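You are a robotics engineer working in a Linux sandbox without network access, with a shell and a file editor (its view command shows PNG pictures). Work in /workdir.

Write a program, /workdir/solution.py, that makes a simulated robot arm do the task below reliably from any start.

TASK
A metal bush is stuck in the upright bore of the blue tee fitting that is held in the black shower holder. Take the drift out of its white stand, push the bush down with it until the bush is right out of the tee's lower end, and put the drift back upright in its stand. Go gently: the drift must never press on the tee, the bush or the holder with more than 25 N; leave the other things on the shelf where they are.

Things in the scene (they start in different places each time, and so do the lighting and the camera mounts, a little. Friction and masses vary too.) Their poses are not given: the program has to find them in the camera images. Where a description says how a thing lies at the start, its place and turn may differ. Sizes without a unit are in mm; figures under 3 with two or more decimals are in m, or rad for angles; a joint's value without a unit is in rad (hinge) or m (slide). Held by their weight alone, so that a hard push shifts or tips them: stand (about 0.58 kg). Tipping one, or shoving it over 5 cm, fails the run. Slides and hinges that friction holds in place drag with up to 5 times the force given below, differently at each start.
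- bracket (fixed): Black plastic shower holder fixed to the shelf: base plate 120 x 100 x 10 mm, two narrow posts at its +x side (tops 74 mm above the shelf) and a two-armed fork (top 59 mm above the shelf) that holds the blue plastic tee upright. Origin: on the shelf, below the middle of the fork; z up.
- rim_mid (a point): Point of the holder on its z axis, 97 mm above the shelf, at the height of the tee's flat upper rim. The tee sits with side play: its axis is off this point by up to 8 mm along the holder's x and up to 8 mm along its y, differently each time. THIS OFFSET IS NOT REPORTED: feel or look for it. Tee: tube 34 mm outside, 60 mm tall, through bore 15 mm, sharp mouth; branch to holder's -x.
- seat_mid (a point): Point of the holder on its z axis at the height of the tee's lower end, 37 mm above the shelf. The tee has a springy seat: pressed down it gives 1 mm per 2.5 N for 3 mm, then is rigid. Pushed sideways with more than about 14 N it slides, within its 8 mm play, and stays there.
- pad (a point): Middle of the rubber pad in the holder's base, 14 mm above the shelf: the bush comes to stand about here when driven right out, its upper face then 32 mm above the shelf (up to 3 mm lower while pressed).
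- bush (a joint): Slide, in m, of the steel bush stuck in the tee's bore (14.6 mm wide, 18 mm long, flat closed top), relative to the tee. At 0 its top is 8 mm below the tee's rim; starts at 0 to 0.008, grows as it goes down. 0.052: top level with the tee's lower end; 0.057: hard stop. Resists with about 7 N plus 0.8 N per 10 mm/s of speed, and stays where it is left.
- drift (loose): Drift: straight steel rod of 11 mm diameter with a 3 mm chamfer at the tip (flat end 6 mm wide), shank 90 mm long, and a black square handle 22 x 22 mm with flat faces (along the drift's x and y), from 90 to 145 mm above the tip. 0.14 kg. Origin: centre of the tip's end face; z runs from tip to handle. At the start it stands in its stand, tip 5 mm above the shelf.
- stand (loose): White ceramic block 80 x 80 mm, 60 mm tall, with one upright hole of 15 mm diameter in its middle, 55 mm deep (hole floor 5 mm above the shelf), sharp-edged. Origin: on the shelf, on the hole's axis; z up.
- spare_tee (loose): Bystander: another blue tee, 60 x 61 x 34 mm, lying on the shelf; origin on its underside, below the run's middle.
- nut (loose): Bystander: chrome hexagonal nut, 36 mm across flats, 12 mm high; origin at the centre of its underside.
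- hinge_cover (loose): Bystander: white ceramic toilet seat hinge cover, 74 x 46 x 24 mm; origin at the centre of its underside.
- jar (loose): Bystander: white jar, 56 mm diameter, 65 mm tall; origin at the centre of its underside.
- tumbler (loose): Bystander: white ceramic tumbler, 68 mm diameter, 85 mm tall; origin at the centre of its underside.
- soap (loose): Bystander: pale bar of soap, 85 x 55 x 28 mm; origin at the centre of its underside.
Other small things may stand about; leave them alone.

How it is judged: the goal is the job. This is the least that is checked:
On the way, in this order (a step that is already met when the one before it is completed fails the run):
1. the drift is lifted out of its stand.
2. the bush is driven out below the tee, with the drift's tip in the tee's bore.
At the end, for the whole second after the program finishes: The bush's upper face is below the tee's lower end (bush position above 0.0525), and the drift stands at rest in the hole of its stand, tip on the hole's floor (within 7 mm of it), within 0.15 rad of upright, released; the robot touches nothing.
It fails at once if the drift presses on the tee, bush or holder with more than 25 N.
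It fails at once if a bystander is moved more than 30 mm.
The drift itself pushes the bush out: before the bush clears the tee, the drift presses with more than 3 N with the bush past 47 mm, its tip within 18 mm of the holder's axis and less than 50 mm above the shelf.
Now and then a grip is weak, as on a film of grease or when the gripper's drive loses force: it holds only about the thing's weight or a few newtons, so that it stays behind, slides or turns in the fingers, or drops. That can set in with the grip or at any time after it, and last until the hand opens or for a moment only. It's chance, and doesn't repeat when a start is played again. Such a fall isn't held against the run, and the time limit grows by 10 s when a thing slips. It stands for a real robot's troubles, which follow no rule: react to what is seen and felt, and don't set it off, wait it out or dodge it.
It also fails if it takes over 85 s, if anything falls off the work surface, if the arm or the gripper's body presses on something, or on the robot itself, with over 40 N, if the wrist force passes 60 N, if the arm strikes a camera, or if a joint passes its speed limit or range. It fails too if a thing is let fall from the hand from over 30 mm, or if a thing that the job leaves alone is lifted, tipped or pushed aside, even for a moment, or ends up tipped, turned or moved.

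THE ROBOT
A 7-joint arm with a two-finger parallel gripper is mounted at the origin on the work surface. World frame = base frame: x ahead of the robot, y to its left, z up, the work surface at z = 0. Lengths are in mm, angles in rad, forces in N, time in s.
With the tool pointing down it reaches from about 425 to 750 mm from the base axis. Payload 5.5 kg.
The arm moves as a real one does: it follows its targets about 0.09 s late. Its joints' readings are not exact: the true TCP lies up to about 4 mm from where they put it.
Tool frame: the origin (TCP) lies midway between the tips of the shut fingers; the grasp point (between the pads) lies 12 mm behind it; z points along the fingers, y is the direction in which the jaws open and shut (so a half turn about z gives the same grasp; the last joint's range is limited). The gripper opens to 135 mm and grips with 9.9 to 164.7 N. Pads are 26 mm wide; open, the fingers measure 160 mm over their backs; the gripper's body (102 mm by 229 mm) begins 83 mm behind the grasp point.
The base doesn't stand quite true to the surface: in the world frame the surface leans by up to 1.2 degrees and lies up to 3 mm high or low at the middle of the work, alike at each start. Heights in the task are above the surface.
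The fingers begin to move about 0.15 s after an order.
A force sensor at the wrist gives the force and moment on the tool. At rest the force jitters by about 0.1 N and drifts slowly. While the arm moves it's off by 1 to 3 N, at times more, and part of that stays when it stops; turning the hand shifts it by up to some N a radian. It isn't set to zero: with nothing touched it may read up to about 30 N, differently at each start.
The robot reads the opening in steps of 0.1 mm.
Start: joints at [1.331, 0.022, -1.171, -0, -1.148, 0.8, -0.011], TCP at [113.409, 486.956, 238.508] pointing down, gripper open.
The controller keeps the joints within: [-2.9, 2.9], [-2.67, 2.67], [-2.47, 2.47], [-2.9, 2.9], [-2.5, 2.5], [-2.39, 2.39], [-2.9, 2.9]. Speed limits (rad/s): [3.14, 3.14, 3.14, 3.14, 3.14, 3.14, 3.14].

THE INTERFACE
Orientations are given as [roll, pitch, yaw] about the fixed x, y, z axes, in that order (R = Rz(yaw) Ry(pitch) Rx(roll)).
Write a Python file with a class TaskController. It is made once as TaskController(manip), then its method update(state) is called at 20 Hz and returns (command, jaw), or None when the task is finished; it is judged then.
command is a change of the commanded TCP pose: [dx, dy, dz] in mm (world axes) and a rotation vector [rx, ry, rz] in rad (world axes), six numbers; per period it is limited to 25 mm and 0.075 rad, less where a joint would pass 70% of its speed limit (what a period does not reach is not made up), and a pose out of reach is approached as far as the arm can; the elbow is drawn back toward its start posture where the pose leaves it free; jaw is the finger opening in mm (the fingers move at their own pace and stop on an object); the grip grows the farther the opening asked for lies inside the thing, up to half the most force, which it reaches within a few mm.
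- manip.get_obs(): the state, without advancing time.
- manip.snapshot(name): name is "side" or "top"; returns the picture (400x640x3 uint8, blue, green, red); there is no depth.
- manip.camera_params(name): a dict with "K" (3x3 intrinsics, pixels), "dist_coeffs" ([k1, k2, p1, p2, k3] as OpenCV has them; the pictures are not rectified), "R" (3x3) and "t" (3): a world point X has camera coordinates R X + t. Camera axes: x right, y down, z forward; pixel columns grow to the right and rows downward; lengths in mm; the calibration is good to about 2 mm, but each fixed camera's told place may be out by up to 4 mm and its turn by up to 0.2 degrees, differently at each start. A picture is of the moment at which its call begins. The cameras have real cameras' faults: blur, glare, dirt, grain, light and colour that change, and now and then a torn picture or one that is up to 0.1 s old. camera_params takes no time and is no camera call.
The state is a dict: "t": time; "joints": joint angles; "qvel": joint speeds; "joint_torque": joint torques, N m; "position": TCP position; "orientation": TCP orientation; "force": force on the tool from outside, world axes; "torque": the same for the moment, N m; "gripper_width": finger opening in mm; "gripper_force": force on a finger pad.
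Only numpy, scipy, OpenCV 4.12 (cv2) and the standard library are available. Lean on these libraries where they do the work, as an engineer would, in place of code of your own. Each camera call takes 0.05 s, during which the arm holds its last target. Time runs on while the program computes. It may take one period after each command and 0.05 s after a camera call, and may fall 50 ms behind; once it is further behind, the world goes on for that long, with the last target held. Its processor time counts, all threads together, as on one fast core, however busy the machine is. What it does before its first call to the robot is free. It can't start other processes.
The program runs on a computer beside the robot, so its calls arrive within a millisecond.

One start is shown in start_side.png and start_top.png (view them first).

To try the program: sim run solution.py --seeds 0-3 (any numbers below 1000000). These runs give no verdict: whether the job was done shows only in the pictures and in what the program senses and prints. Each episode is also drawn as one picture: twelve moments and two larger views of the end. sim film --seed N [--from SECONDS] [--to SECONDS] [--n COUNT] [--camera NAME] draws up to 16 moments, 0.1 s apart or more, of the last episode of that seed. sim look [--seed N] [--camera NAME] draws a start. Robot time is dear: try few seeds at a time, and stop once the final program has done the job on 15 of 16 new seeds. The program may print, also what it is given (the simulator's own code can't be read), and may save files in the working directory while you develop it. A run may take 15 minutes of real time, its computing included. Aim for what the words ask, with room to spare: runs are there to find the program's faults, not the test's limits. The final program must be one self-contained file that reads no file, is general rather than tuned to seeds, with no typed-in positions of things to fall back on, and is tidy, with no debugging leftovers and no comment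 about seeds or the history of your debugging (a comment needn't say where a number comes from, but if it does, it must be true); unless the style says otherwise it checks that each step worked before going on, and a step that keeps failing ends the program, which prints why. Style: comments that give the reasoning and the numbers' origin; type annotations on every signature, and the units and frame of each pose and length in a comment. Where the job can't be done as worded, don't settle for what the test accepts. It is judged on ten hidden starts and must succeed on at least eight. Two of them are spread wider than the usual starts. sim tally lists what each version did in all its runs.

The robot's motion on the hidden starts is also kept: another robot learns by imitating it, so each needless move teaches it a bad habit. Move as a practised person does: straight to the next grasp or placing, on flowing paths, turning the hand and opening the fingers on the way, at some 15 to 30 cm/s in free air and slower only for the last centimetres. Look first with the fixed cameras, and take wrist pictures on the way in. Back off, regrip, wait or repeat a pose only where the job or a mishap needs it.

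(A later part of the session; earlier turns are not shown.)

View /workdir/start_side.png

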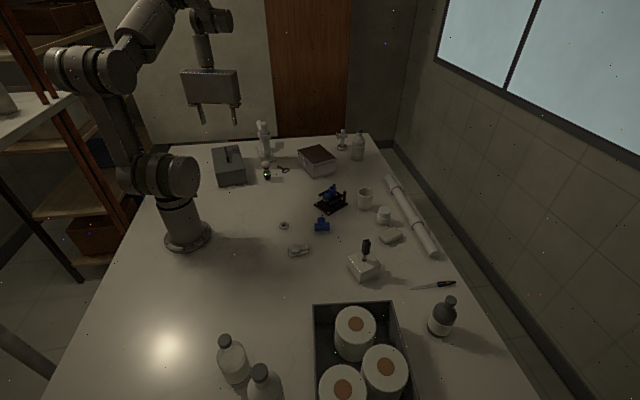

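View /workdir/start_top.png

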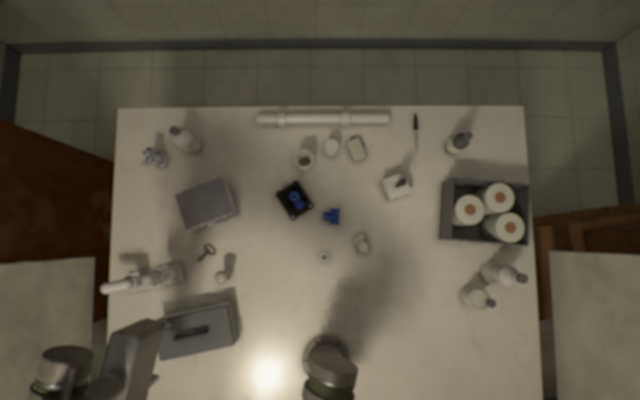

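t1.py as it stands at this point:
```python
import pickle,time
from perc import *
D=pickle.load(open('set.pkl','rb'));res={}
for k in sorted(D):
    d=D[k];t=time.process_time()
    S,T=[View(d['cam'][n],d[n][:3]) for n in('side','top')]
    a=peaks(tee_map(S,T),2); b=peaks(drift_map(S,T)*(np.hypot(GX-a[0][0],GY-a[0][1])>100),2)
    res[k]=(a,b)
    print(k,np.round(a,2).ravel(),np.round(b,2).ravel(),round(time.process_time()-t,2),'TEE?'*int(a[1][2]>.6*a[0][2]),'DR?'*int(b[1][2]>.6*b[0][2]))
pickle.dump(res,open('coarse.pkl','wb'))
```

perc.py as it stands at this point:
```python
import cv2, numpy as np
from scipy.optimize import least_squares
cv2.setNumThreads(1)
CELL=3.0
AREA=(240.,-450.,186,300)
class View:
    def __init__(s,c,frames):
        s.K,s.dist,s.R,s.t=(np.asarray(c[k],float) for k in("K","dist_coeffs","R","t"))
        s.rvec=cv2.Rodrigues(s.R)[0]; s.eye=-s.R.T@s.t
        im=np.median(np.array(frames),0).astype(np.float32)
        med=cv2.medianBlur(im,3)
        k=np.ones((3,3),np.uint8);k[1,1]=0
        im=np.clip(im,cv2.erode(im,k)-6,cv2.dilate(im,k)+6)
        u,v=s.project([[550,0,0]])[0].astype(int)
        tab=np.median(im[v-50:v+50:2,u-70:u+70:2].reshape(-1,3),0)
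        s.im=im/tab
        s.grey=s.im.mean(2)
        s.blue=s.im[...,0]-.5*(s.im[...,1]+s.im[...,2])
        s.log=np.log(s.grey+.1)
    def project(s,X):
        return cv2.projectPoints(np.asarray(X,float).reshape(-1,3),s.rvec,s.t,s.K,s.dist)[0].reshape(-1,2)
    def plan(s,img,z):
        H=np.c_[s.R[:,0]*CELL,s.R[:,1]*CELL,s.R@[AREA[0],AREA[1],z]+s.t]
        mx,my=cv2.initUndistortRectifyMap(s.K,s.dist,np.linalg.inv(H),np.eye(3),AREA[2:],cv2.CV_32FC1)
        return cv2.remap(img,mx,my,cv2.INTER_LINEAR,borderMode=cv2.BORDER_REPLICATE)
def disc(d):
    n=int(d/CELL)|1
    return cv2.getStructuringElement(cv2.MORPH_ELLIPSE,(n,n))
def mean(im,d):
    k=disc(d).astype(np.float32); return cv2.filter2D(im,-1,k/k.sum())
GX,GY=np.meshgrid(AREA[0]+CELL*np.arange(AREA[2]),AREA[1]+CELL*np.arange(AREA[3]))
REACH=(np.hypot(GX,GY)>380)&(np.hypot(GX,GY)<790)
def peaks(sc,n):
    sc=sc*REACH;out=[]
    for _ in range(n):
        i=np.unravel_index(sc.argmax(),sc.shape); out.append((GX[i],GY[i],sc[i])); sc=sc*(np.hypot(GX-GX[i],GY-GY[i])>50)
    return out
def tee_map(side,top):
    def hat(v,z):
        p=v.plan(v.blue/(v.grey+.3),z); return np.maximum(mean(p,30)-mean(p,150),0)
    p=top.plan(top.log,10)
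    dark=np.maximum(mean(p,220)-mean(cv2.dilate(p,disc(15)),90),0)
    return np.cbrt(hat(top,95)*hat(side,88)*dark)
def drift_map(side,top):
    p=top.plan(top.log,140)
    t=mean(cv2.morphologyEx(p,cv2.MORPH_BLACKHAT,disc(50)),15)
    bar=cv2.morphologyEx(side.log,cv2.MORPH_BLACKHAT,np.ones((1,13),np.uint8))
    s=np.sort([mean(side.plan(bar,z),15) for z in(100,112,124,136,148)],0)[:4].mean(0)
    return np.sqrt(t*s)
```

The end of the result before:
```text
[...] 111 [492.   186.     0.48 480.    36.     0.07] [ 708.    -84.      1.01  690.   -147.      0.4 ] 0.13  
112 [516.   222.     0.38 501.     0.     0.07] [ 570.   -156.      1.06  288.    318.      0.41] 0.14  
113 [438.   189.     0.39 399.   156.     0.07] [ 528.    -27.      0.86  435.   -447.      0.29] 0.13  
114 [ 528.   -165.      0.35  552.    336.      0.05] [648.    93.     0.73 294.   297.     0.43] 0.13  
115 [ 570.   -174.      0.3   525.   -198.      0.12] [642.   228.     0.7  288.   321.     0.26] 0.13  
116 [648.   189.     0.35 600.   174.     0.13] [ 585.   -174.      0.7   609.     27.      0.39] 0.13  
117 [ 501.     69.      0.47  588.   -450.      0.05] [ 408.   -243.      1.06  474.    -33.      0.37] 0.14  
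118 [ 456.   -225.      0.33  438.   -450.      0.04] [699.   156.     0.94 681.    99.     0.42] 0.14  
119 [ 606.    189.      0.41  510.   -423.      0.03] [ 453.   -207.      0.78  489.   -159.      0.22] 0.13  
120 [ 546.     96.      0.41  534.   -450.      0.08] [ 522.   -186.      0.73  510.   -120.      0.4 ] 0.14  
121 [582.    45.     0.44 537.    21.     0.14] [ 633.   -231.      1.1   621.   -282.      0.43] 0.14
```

```bash
cd /workdir; cat > t2.py <<'E'
import pickle,sys
from perc import *
D=pickle.load(open('set.pkl','rb'));res=pickle.load(open('coarse.pkl','rb'))
def crop(v,X,h=20,z=7):
    u=v.project(X)[0].astype(int); c=v.im[u[1]-h:u[1]+h,u[0]-h:u[0]+h]
    c=(c/np.percentile(c,99)).clip(0,1)**.7*255
    return cv2.resize(c.astype(np.uint8),None,fx=z,fy=z,interpolation=cv2.INTER_CUBIC)
for name,idx,z,hs in(('dr',1,80,(25,18)),('tee',0,70,(25,25))):
  T=[]
  for k in [0,1,2,3,4,6,8,10,17,19,20,26,28,30,32,38,86,96]:
    d=D[k];V=[View(d['cam'][n],d[n][:3]) for n in('side','top')]
    p=res[k][idx][0]
    im=np.hstack([cv2.resize(crop(v,[p[0],p[1],z],h),(300,300)) for v,h in zip(V,hs)]); cv2.putText(im,str(k),(5,20),0,.7,(0,0,255),2);T.append(im)
  cv2.imwrite(f'pics/{name}.png',np.vstack([np.hstack(T[i:i+3]) for i in range(0,18,3)]))
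E
python3 t2.py
```

View /workdir/pics/dr.png

View /workdir/pics/tee.png

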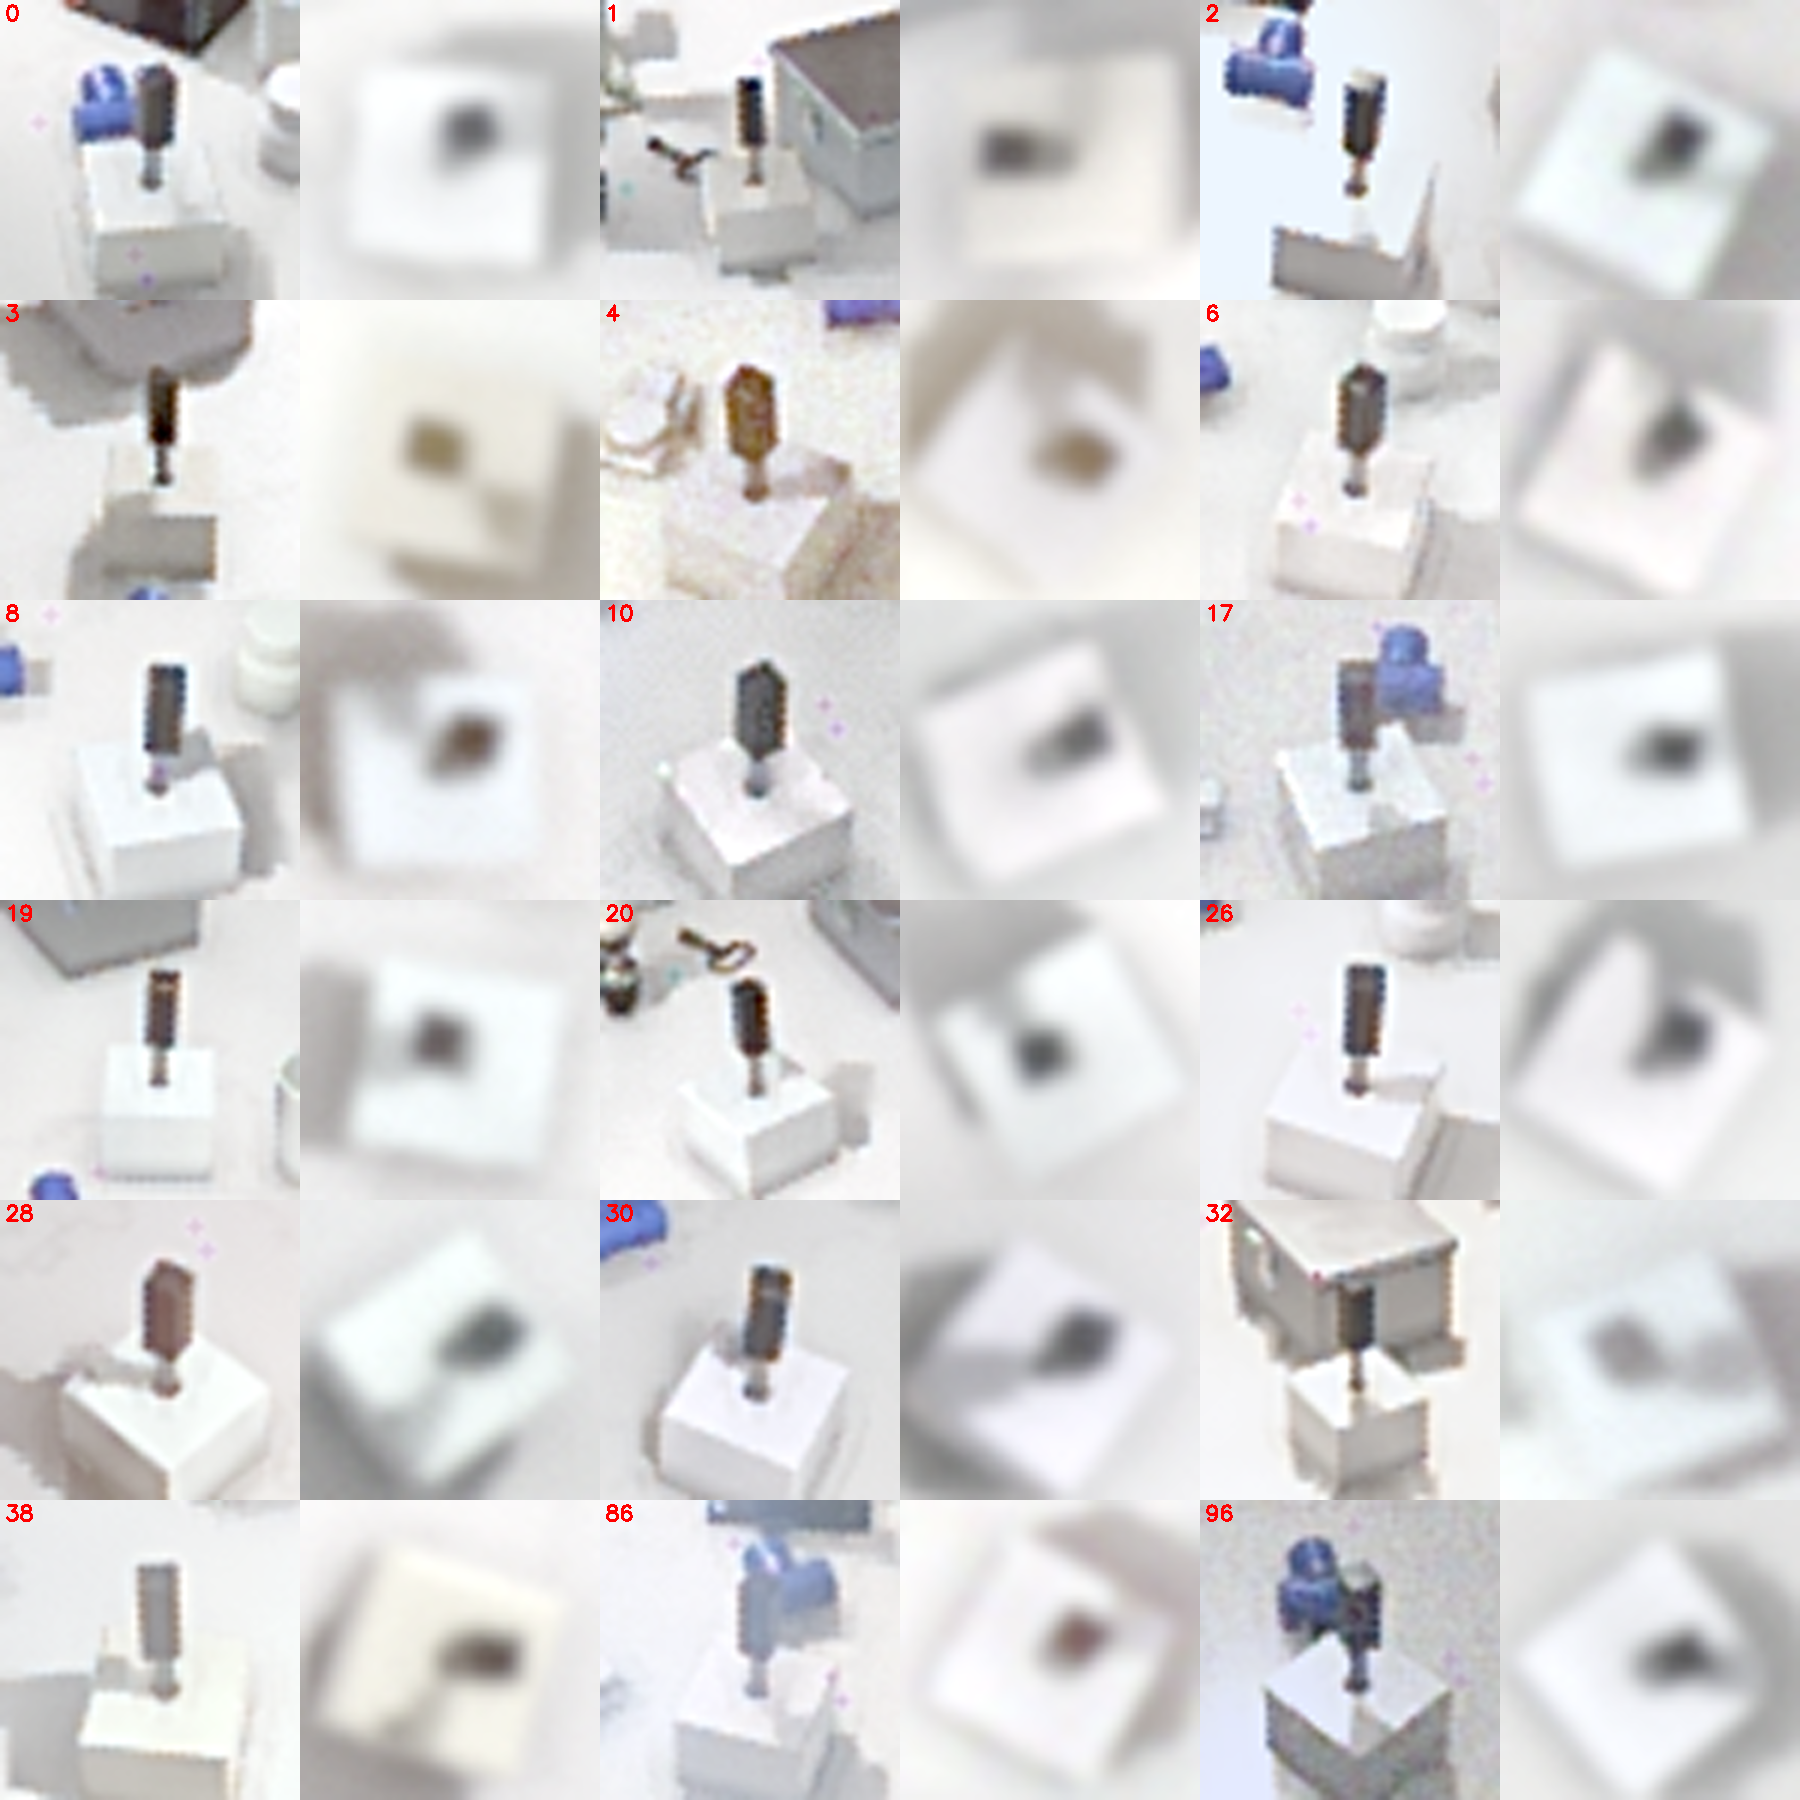

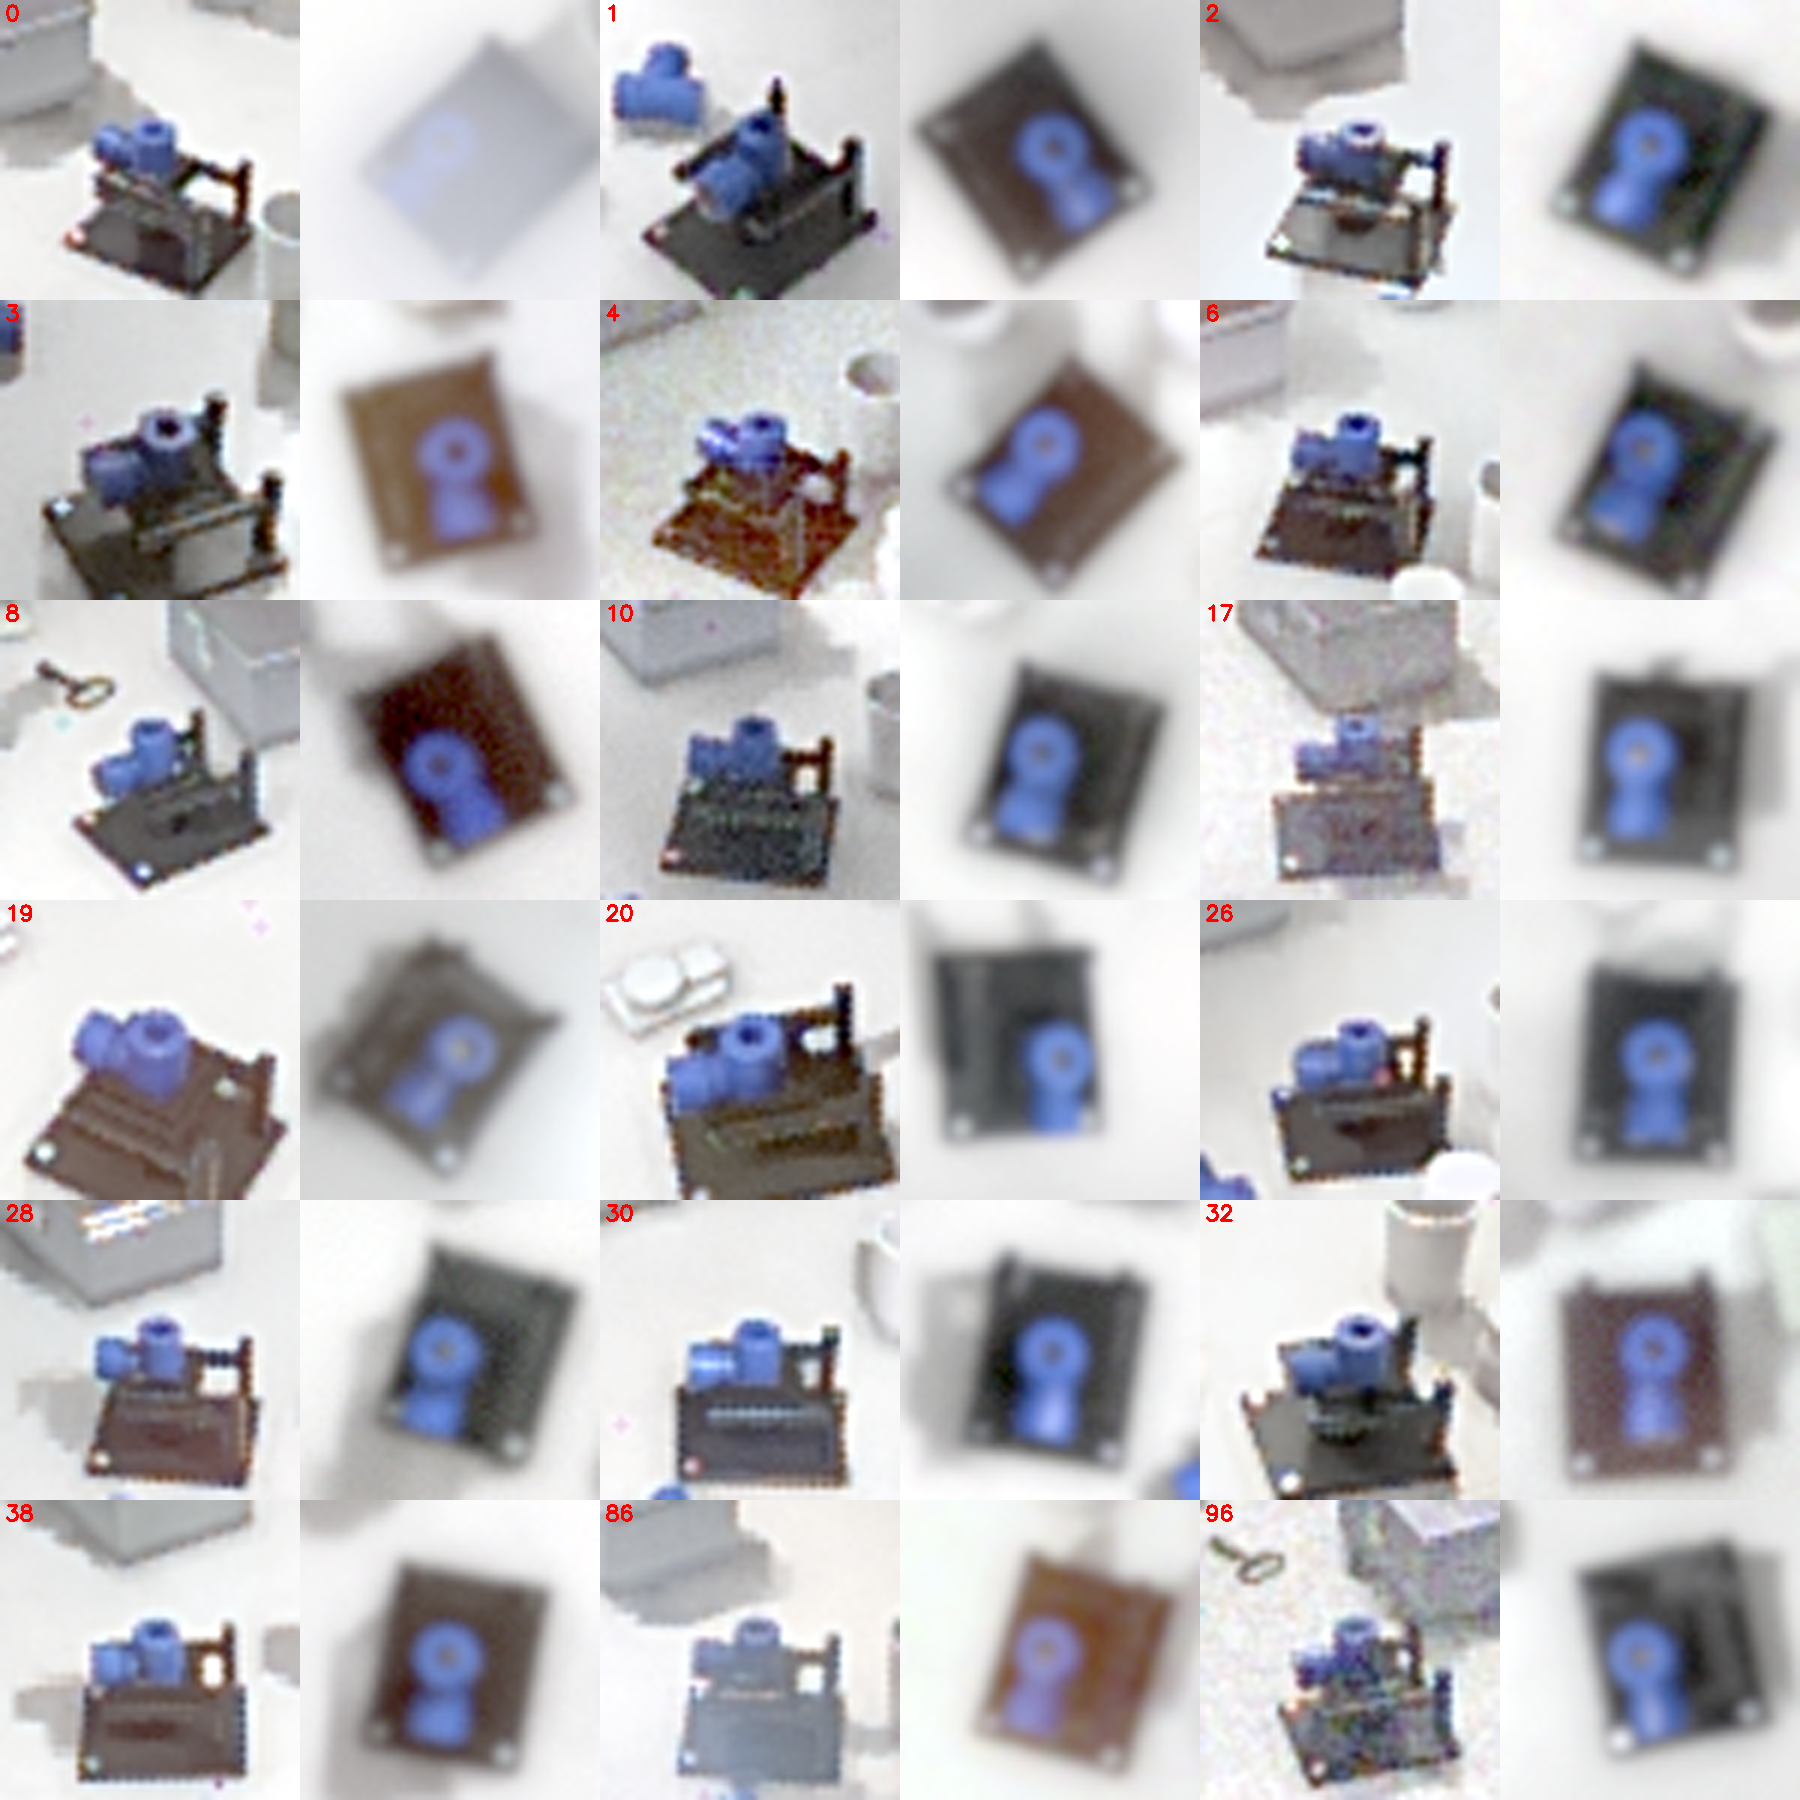

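```bash
cd /workdir; cat >> perc.py <<'E'

SS=2
def rotz(a): return np.array([[np.cos(a),-np.sin(a),0],[np.sin(a),np.cos(a),0],[0,0,1]])
ANG=np.linspace(0,2*np.pi,12,endpoint=False)
def ring(r,z): r*=1.02; return np.c_[r*np.cos(ANG),r*np.sin(ANG),np.full(12,z)]
def square(h,z): return np.array([[h,h,z],[-h,h,z],[-h,-h,z],[h,-h,z]],float)
DRIFT=[ring(7.5,55),np.r_[ring(5.5,55),ring(5.5,90)],np.r_[square(11,90),square(11,145)],square(11,145)]
def xring(r,x,z): p=ring(r,0); return np.c_[np.full(12,x),p[:,0],p[:,1]+z]
def teemodel(L=48,r=16,zb=-25,zl=-38): return [np.r_[xring(r,-10,zb),xring(r,-L,zb)],np.r_[ring(17,zl),ring(17,0)],ring(17,0),ring(7.5,0)]
TEE=teemodel()
class Patch:
    def __init__(s,view,img,parts,origin,blur,sharp=0,margin=4):
        s.view,s.parts,s.blur,s.sharp=view,parts,blur,sharp
        s.cuts=np.cumsum([len(p) for p in parts])[:-1]; s.pts=np.vstack(parts)
        uv=view.project(np.vstack([s.pts@rotz(a).T for a in(0,.8)])+origin)
        s.lo=np.floor(uv.min(0)-margin-2).astype(int); hi=np.ceil(uv.max(0)+margin+3).astype(int)
        s.img=np.atleast_3d(img[s.lo[1]:hi[1],s.lo[0]:hi[0]]); s.h,s.w=s.img.shape[:2]
        u,v=np.meshgrid((np.arange(s.w*SS)+.5)/SS-.5,(np.arange(s.h*SS)+.5)/SS-.5)
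        s.grid=np.stack([u.ravel(),v.ravel(),np.ones(u.size)]).astype(np.float32)
    def layers(s,origin,R):
        uv=(s.view.project(s.pts@R.T+origin)-s.lo).astype(np.float32); free=1;out=[]
        for p in np.split(uv,s.cuts)[::-1]:
            h=cv2.convexHull(p)[:,0]; e=np.roll(h,-1,0)-h
            n=np.c_[-e[:,1],e[:,0]]/(np.hypot(*e.T)[:,None]+1e-9)
            d=(np.c_[n,-(n*h).sum(1)]@s.grid).min(0)
            a=np.clip(d*SS+.5,0,1); out.append(a*free); free=free*(1-a)
        A=cv2.resize(np.stack(out,1).reshape(s.h*SS,s.w*SS,-1),(s.w,s.h),interpolation=cv2.INTER_AREA)
        A=cv2.GaussianBlur(A,(0,0),s.blur)
        if s.sharp: A=A+s.sharp*(A-cv2.GaussianBlur(A,(0,0),1.5))
        return A.reshape(s.h*s.w,-1)
    def settle(s,origin,R,grow,flat=False):
        a=(s.layers(origin,R).sum(1).reshape(s.h,s.w)>.4).astype(np.uint8)
        dist=cv2.distanceTransform(1-a,cv2.DIST_L2,3)
        out=(dist>grow).astype(np.float32)
        if flat: s.back=np.full((s.h*s.w,s.img.shape[2]),np.median(s.img[out>0]))
        else:
            B=np.atleast_3d(cv2.GaussianBlur(s.img*out[...,None],(21,21),1.3))/(cv2.GaussianBlur(out,(21,21),1.3)[...,None]+1e-20)
            s.back=B.reshape(s.h*s.w,-1)
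        s.use=(dist<=grow+.5).ravel()
    def residual(s,origin,R):
        A=s.layers(origin,R)[s.use]; y=s.img.reshape(s.h*s.w,-1)[s.use]-s.back[s.use]*(1-A.sum(1,keepdims=True))
        s.col=np.linalg.solve(A.T@A+1e-3*np.eye(A.shape[1]),A.T@y)
        return (y-A@s.col).ravel()
E
cat > t3.py <<'E'
import pickle,sys,time
from perc import *
np.set_printoptions(suppress=True,linewidth=200,precision=2)
D=pickle.load(open('set.pkl','rb'));res=pickle.load(open('coarse.pkl','rb'))
def fit(P,p0,z,yaws,grow,flat=False):
    xy=np.array(p0[:2]); best=None
    for yaw in yaws:
        q=np.r_[xy,yaw] if best is None else np.r_[best.x[:2],yaw]
        if best is None:
            P.settle(np.r_[q[:2],z],rotz(q[2]),grow+1.5,flat)
            q=least_squares(lambda q:P.residual(np.r_[q[:2],z],rotz(q[2])),q,diff_step=None,jac=lambda q:jac(P,q,z),x_scale=[1,1,.1],max_nfev=8).x
            P.settle(np.r_[q[:2],z],rotz(q[2]),grow,flat)
        r=least_squares(lambda q:P.residual(np.r_[q[:2],z],rotz(q[2])),q,jac=lambda q:jac(P,q,z),x_scale=[1,1,.1],max_nfev=10,loss='soft_l1',f_scale=.05)
        if best is None or r.cost<best.cost: best=r
    return best
def jac(P,q,z):
    f=lambda q:P.residual(np.r_[q[:2],z],rotz(q[2])); r=f(q); st=[.3,.3,.03]
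    return np.stack([(f(q+np.eye(3)[i]*st[i])-r)/st[i] for i in range(3)],1)
if __name__=='__main__':
  for n,opts in(('top',[(b,0) for b in(.9,1.1,1.3,1.5,1.7)]),('side',[(b,s) for b in(.3,.5,.7) for s in(0,.5,1)])):
    C=[]
    for k in range(0,30):
        d=D[k];V=View(d['cam'][n],d[n][:3]); p=res[k][1][0]
        P=Patch(V,V.grey,DRIFT,np.r_[p[:2],5],*opts[2 if n=='top' else 4],margin=6)
        r=fit(P,p,5,[0,.5,1.05],3.5 if n=='top' else 2)
        c=[]
        for P.blur,P.sharp in opts: c.append(P.residual(np.r_[r.x[:2],5],rotz(r.x[2])).std())
        C.append(c)
    C=np.array(C);print(n,opts,np.median(C,0)*100,C.argmin(1))
E
python3 t3.py
```

```text
top [(0.9, 0), (1.1, 0), (1.3, 0), (1.5, 0), (1.7, 0)] [3.98 3.59 3.51 3.68 4.08] [2 2 1 2 1 2 1 3 2 1 1 1 2 2 1 1 1 2 2 2 2 2 1 2 2 1 1 2 2 1]
side [(0.3, 0), (0.3, 0.5), (0.3, 1), (0.5, 0), (0.5, 0.5), (0.5, 1), (0.7, 0), (0.7, 0.5), (0.7, 1)] [11.8  12.76 13.94 11.63 11.35 12.09 12.18 11.38 11.01] [7 8 7 8 7 8 7 8 8 8 7 8 8 8 8 3 8 7 8 8 7 8 7 7 8 7 8 4 7 8]
```

```bash
cd /workdir; cat > t4.py <<'E'
from t3 import *
import matplotlib
E
python3 -c "import matplotlib" ; cat > t4.py <<'E'
from t3 import *
T=[]
for k in range(0,24):
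    d=D[k];p=res[k][1][0];row=[];txt=[]
    for n,o,g in(('side',(.75,1),2),('top',(1.25,0),3.5)):
        V=View(d['cam'][n],d[n][:3])
        P=Patch(V,V.grey,DRIFT,np.r_[p[:2],5],*o,margin=6)
        r=fit(P,p,5,[0,.5,1.05],g)
        e=np.zeros(P.h*P.w);e[P.use]=P.residual(np.r_[r.x[:2],5],rotz(r.x[2])); e=e.reshape(P.h,P.w)
        I=P.img[...,0]
        for im in(I/1.4,(I-e)/1.4,e*1.5+.5):
            c=np.zeros((42,26));c[:min(42,P.h),:min(26,P.w)]=im[:42,:26];row.append(c)
        txt+= [*r.x[:2],np.degrees(r.x[2])%90,e.ravel()[P.use].std()]
    print(k,np.array(txt),np.array(txt[:3])-txt[4:7])
    T.append(np.hstack(row))
im=np.vstack([np.hstack(T[i:i+3]) for i in range(0,24,3)])
cv2.imwrite('pics/a.png',cv2.resize((im.clip(0,1)*255).astype(np.uint8),None,fx=4,fy=4,interpolation=0))
E
python3 t4.py
```

View /workdir/pics/a.png

```text
0 [591.15 -93.17  73.28   0.17 585.39 -98.7   19.16   0.03] [ 5.76  5.53 54.13]
1 [441.57 306.21  87.25   0.21 439.86 306.51  83.72   0.03] [ 1.7  -0.3   3.54]
2 [ 581.66 -179.5    71.95    0.14  577.52 -173.24   48.25    0.04] [ 4.14 -6.26 23.71]
3 [535.87 117.36  80.78   0.1  526.09 118.73  77.63   0.02] [ 9.78 -1.38  3.15]
4 [ 443.21 -243.01   69.2     0.14  446.12 -229.17   71.06    0.04] [ -2.91 -13.85  -1.86]
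5 [565.97 240.79  79.81   0.07 562.73 236.06  56.89   0.05] [ 3.24  4.73 22.93]
6 [ 596.93 -141.9    58.6     0.1   593.44 -134.63   46.      0.04] [ 3.49 -7.27 12.6 ]
7 [624.54 263.15  76.26   0.11 622.34 263.85  58.16   0.04] [ 2.2 -0.7 18.1]
8 [ 585.85 -174.66   74.98    0.11  581.47 -162.84   45.92    0.05] [  4.38 -11.81  29.05]
9 [540.15 125.83   1.64   0.09 535.84 121.75  18.83   0.04] [  4.31   4.08 -17.2 ]
10 [ 528.36 -231.56    2.31    0.12  526.06 -220.29   28.21    0.04] [  2.31 -11.27 -25.9 ]
11 [581.18 -70.46  75.49   0.15 577.12 -63.25   2.99   0.04] [ 4.05 -7.21 72.5 ]
12 [322.11 280.42   3.12   0.1  320.38 284.17  13.93   0.03] [  1.73  -3.75 -10.82]
13 [445.62 242.8   76.01   0.09 441.32 244.53  77.61   0.03] [ 4.31 -1.72 -1.6 ]
14 [609.42 108.3   65.54   0.11 604.38 105.88  22.01   0.03] [ 5.04  2.42 43.53]
15 [ 429.99 -168.55   85.91    0.14  427.49 -171.51   87.94    0.03] [ 2.5   2.97 -2.03]
16 [641.1  189.35  74.38   0.1  637.95 190.44  63.9    0.03] [ 3.14 -1.09 10.48]
17 [ 479.03 -162.79   81.75    0.09  474.85 -151.84   82.07    0.04] [  4.19 -10.95  -0.33]
18 [452.65 222.79   9.58   0.1  452.24 225.02  28.72   0.04] [  0.41  -2.23 -19.15]
19 [568.64 103.78  77.53   0.11 564.36 105.75  75.75   0.02] [ 4.29 -1.98  1.78]
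20 [404.25 145.8    2.94   0.12 404.34 147.82  17.92   0.03] [ -0.09  -2.02 -14.97]
21 [587.63 -91.6   76.94   0.11 584.56 -85.64  79.1    0.03] [ 3.08 -5.96 -2.16]
22 [516.07 169.38  72.47   0.1  513.5  168.31  51.41   0.04] [ 2.57  1.07 21.06]
23 [ 558.75 -142.59    3.69    0.12  553.28 -129.62   44.64    0.03] [  5.47 -12.96 -40.95]
Traceback (most recent call last):
  File "<string>", line 1, in <module>
    import matplotlib
ModuleNotFoundError: No module named 'matplotlib'
```

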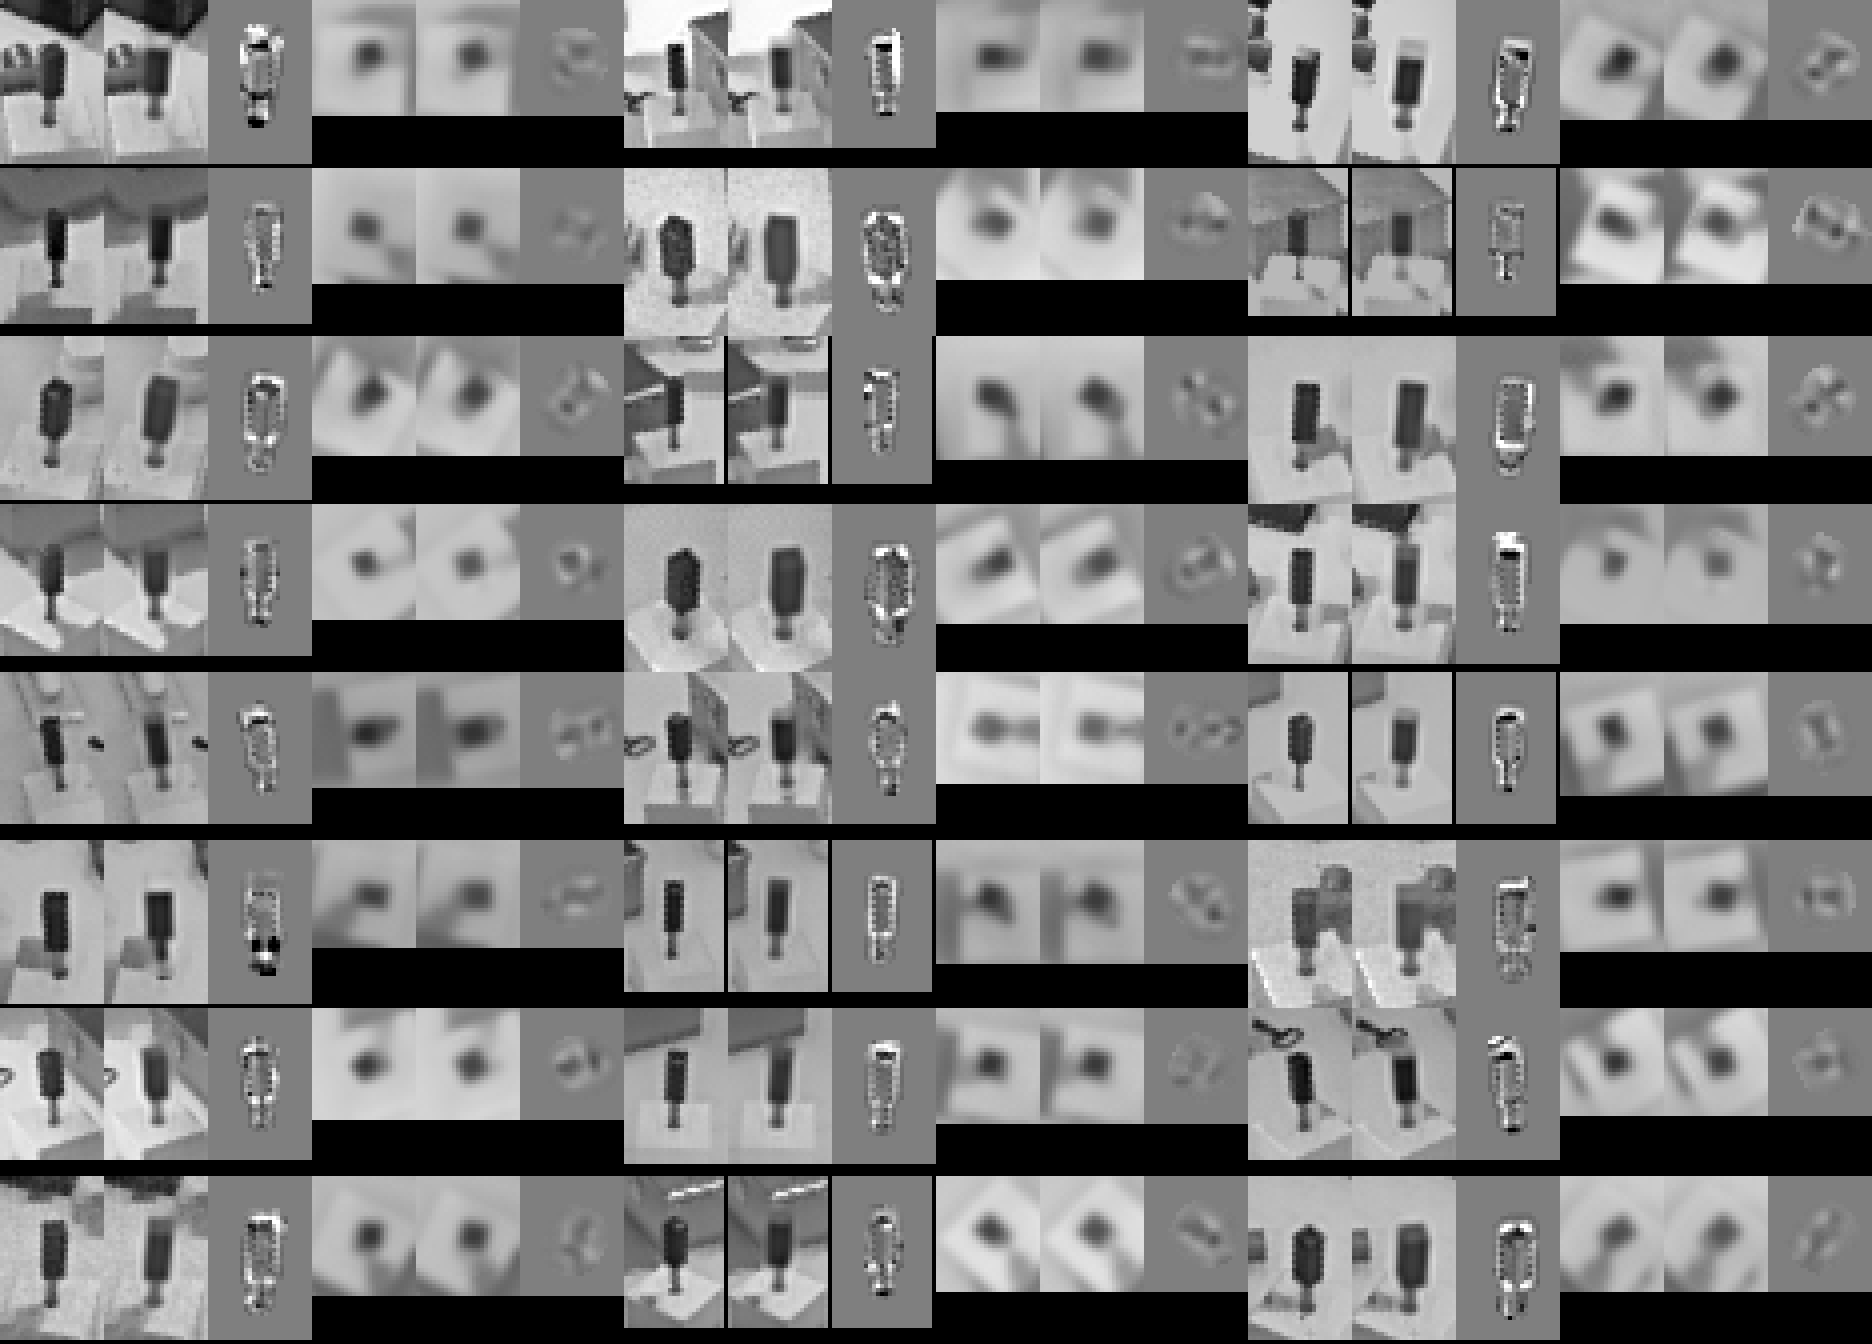

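```bash
cd /workdir; cat > t5.py <<'E'
from t3 import *
from multiprocessing import Pool
def model(h,z0=90,z1=145): return [ring(7.5,55),np.r_[ring(5.5,55),ring(5.5,z0)],np.r_[square(h,z0),square(h,z1)],square(h,z1)]
def job(a):
    n,gam,h,o,z0,z1=a;C=[]
    for k in (4,6,8,10,14,15,16,18,19,20,22,23,26,28,30,38):
        d=D[k];V=View(d['cam'][n],d[n][:3]); p=res[k][1][0]
        P=Patch(V,V.grey.clip(0)**gam,model(h,z0,z1),np.r_[p[:2],5],*o,margin=6)
        r=fit(P,p,5,[0,.5,1.05],3.5 if n=='top' else 2)
        C.append(P.residual(np.r_[r.x[:2],5],rotz(r.x[2])).std()/P.img.ravel()[P.use].std())
    return a,np.median(C).round(3),np.mean(C).round(3)
J=[('top',g,h,(b,0),90,145) for g in(1,2.2) for h in(9,10,11) for b in(1.2,1.5)]+[('side',g,h,o,90,145) for g in(1,2.2) for h in(9,10,11) for o in((.5,.5),(.7,1))]
for r in Pool(4).map(job,J): print(r)
E
OMP_NUM_THREADS=1 python3 t5.py
python3 - <<'E'
import pickle,cv2,numpy as np
T=[]
for k,(u,v) in ((10,(333,250)),(26,(349,243)),(23,(340,227)),(30,(360,253))):
    im=cv2.imread(f'/workdir/looks/side_{k}.png')[v-22:v+18,u-12:u+12].astype(float); T.append(cv2.resize((im/im.max()*255).astype(np.uint8),None,fx=16,fy=16,interpolation=0))
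cv2.imwrite('/workdir/pics/a.png',np.hstack(T))
E
```

View /workdir/pics/a.png

```text
(('top', 1, 9, (1.2, 0), 90, 145), np.float64(0.104), np.float64(0.105))
(('top', 1, 9, (1.5, 0), 90, 145), np.float64(0.118), np.float64(0.115))
(('top', 1, 10, (1.2, 0), 90, 145), np.float64(0.125), np.float64(0.122))
(('top', 1, 10, (1.5, 0), 90, 145), np.float64(0.146), np.float64(0.14))
(('top', 1, 11, (1.2, 0), 90, 145), np.float64(0.169), np.float64(0.167))
(('top', 1, 11, (1.5, 0), 90, 145), np.float64(0.19), np.float64(0.178))
(('top', 2.2, 9, (1.2, 0), 90, 145), np.float64(0.137), np.float64(0.147))
(('top', 2.2, 9, (1.5, 0), 90, 145), np.float64(0.146), np.float64(0.151))
(('top', 2.2, 10, (1.2, 0), 90, 145), np.float64(0.118), np.float64(0.131))
(('top', 2.2, 10, (1.5, 0), 90, 145), np.float64(0.139), np.float64(0.151))
(('top', 2.2, 11, (1.2, 0), 90, 145), np.float64(0.137), np.float64(0.147))
(('top', 2.2, 11, (1.5, 0), 90, 145), np.float64(0.161), np.float64(0.162))
(('side', 1, 9, (0.5, 0.5), 90, 145), np.float64(0.24), np.float64(0.249))
(('side', 1, 9, (0.7, 1), 90, 145), np.float64(0.237), np.float64(0.236))
(('side', 1, 10, (0.5, 0.5), 90, 145), np.float64(0.281), np.float64(0.287))
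(('side', 1, 10, (0.7, 1), 90, 145), np.float64(0.271), np.float64(0.279))
(('side', 1, 11, (0.5, 0.5), 90, 145), np.float64(0.362), np.float64(0.361))
(('side', 1, 11, (0.7, 1), 90, 145), np.float64(0.342), np.float64(0.346))
(('side', 2.2, 9, (0.5, 0.5), 90, 145), np.float64(0.236), np.float64(0.247))
(('side', 2.2, 9, (0.7, 1), 90, 145), np.float64(0.246), np.float64(0.256))
(('side', 2.2, 10, (0.5, 0.5), 90, 145), np.float64(0.258), np.float64(0.261))
(('side', 2.2, 10, (0.7, 1), 90, 145), np.float64(0.263), np.float64(0.275))
(('side', 2.2, 11, (0.5, 0.5), 90, 145), np.float64(0.342), np.float64(0.332))
(('side', 2.2, 11, (0.7, 1), 90, 145), np.float64(0.338), np.float64(0.331))
```

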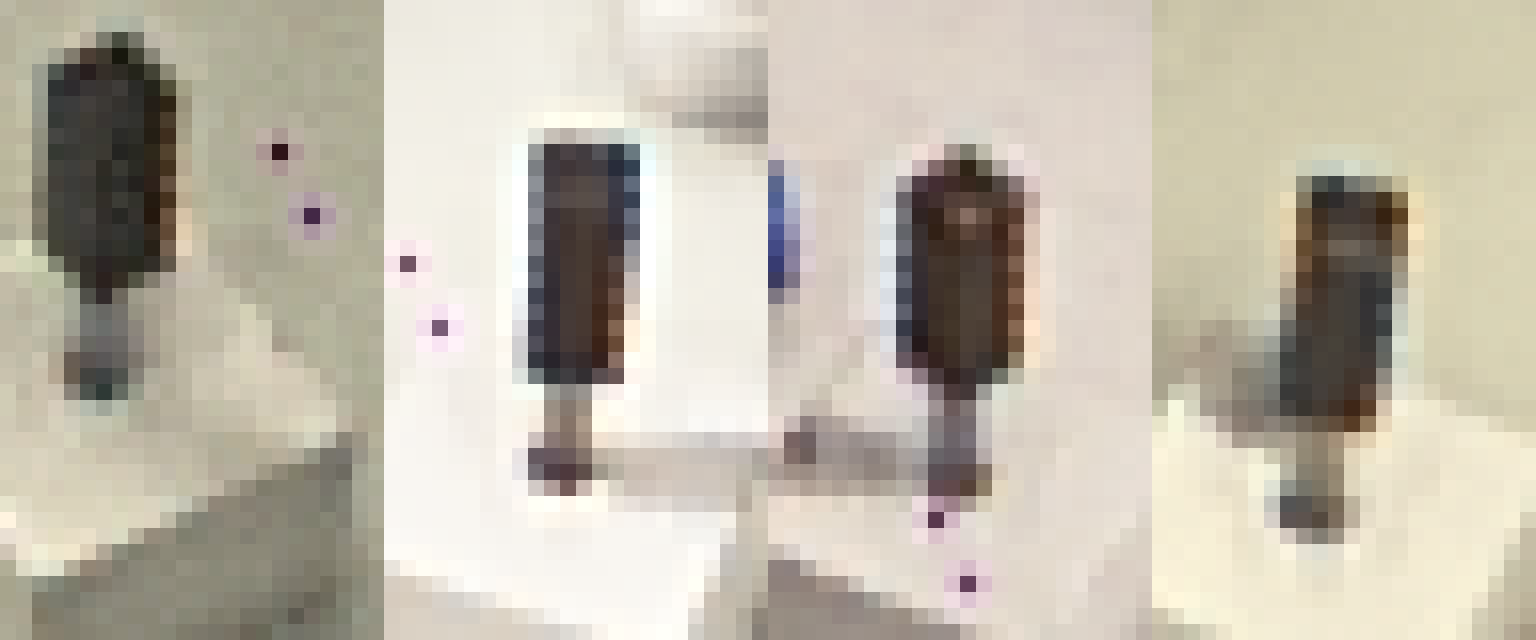

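```bash
cd /workdir; sed -i 's/s.grey=s.im.mean(2)/s.grey=(im@LUMA)\/(tab@LUMA)/; s/^CELL=3.0/CELL=3.0;LUMA=np.float32([.114,.587,.299])/; s/np.clip(d\*SS+.5,0,1)/np.clip((d-s.shrink)*SS+.5,0,1)/; s/^class Patch:/class Patch:\n    shrink=0/' perc.py
cat > t5.py <<'E'
from t3 import *
from multiprocessing import Pool
def octa(h,c,z): return np.array([[sx*a,sy*b,z] for sx in(1,-1) for sy in(1,-1) for a,b in((h,h-c),(h-c,h))],float)
def model(h,c,z0,z1): return [ring(7.5,55),np.r_[ring(5.5,55),ring(5.5,z0)],np.r_[octa(h,c,z0),octa(h,c,z1)],octa(h,c,z1)]
KS=(4,6,8,10,14,15,16,18,19,20,22,23,26,28,30,38)
def job(a):
    n,k,x=a; gam,h,c,z0,z1,b,sh,shr=x
    d=D[k];V=View(d['cam'][n],d[n][:3]); p=res[k][1][0]
    P=Patch(V,V.grey.clip(0)**gam,model(h,c,z0,z1),np.r_[p[:2],5],b,sh,margin=6);P.shrink=shr
    r=fit(P,p,5,[0,.5,1.05],3.5 if n=='top' else 2)
    return P.residual(np.r_[r.x[:2],5],rotz(r.x[2])).std()/P.img.ravel()[P.use].std(),np.degrees(r.x[2])%90
if __name__=='__main__':
  pool=Pool(4);Y=[]
  for n,x in(('side',[1.5,11,1,90,145,.6,.7,.3]),('top',[1.5,11,1,90,145,1.2,0,.3])):
    x=np.array(x);st=np.array([.3,.5,1,1.5,1.5,.1,.3,.1])
    f=lambda x:np.array(pool.map(job,[(n,k,x) for k in KS]))
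    b=f(x)[:,0].mean()
    for it in range(3):
        for i in range(8):
            if n=='top' and i in(1,2,3,4):continue
            for s in(1,-1):
                while 1:
                    y=x.copy();y[i]+=s*st[i]
                    if y[2]<0.01 or y[5]<.1:break
                    c=f(y)[:,0].mean()
                    if c<b-1e-4:x,b=y,c
                    else:break
        print(n,x,b);st*=.6
    print(f(x)[:,1])
E
time OMP_NUM_THREADS=1 python3 t5.py
```

```text
side [  1.8  10.5   1.   91.5 143.5   0.6   0.7   0.2] 0.20935221033122106
side [  1.08  10.5    1.    92.4  143.5    0.6    0.7    0.2 ] 0.19724573355990033
side [  1.19  10.5    1.    92.4  143.5    0.6    0.7    0.2 ] 0.19688347654264948
[51.38 42.18 79.74 22.3  12.63 82.46 73.98 37.13 73.2  14.95 19.11 33.03 74.59 52.51 71.99 81.1 ]
top [  1.8  11.    1.   90.  145.    1.2   0.    0.4] 0.12029128964425816
top [  1.26  11.     1.    90.   145.     1.2    0.     0.52] 0.10833175867849024
top [  1.15  11.     1.    90.   145.     1.2    0.     0.52] 0.10701557627668562
[62.73 35.47  4.63 21.71 22.57 80.95 68.32 25.52 77.18 21.62 49.32 31.66  0.57 50.87 76.68 86.33]

real	2m1.446s
user	7m14.166s
sys	0m1.096s
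```

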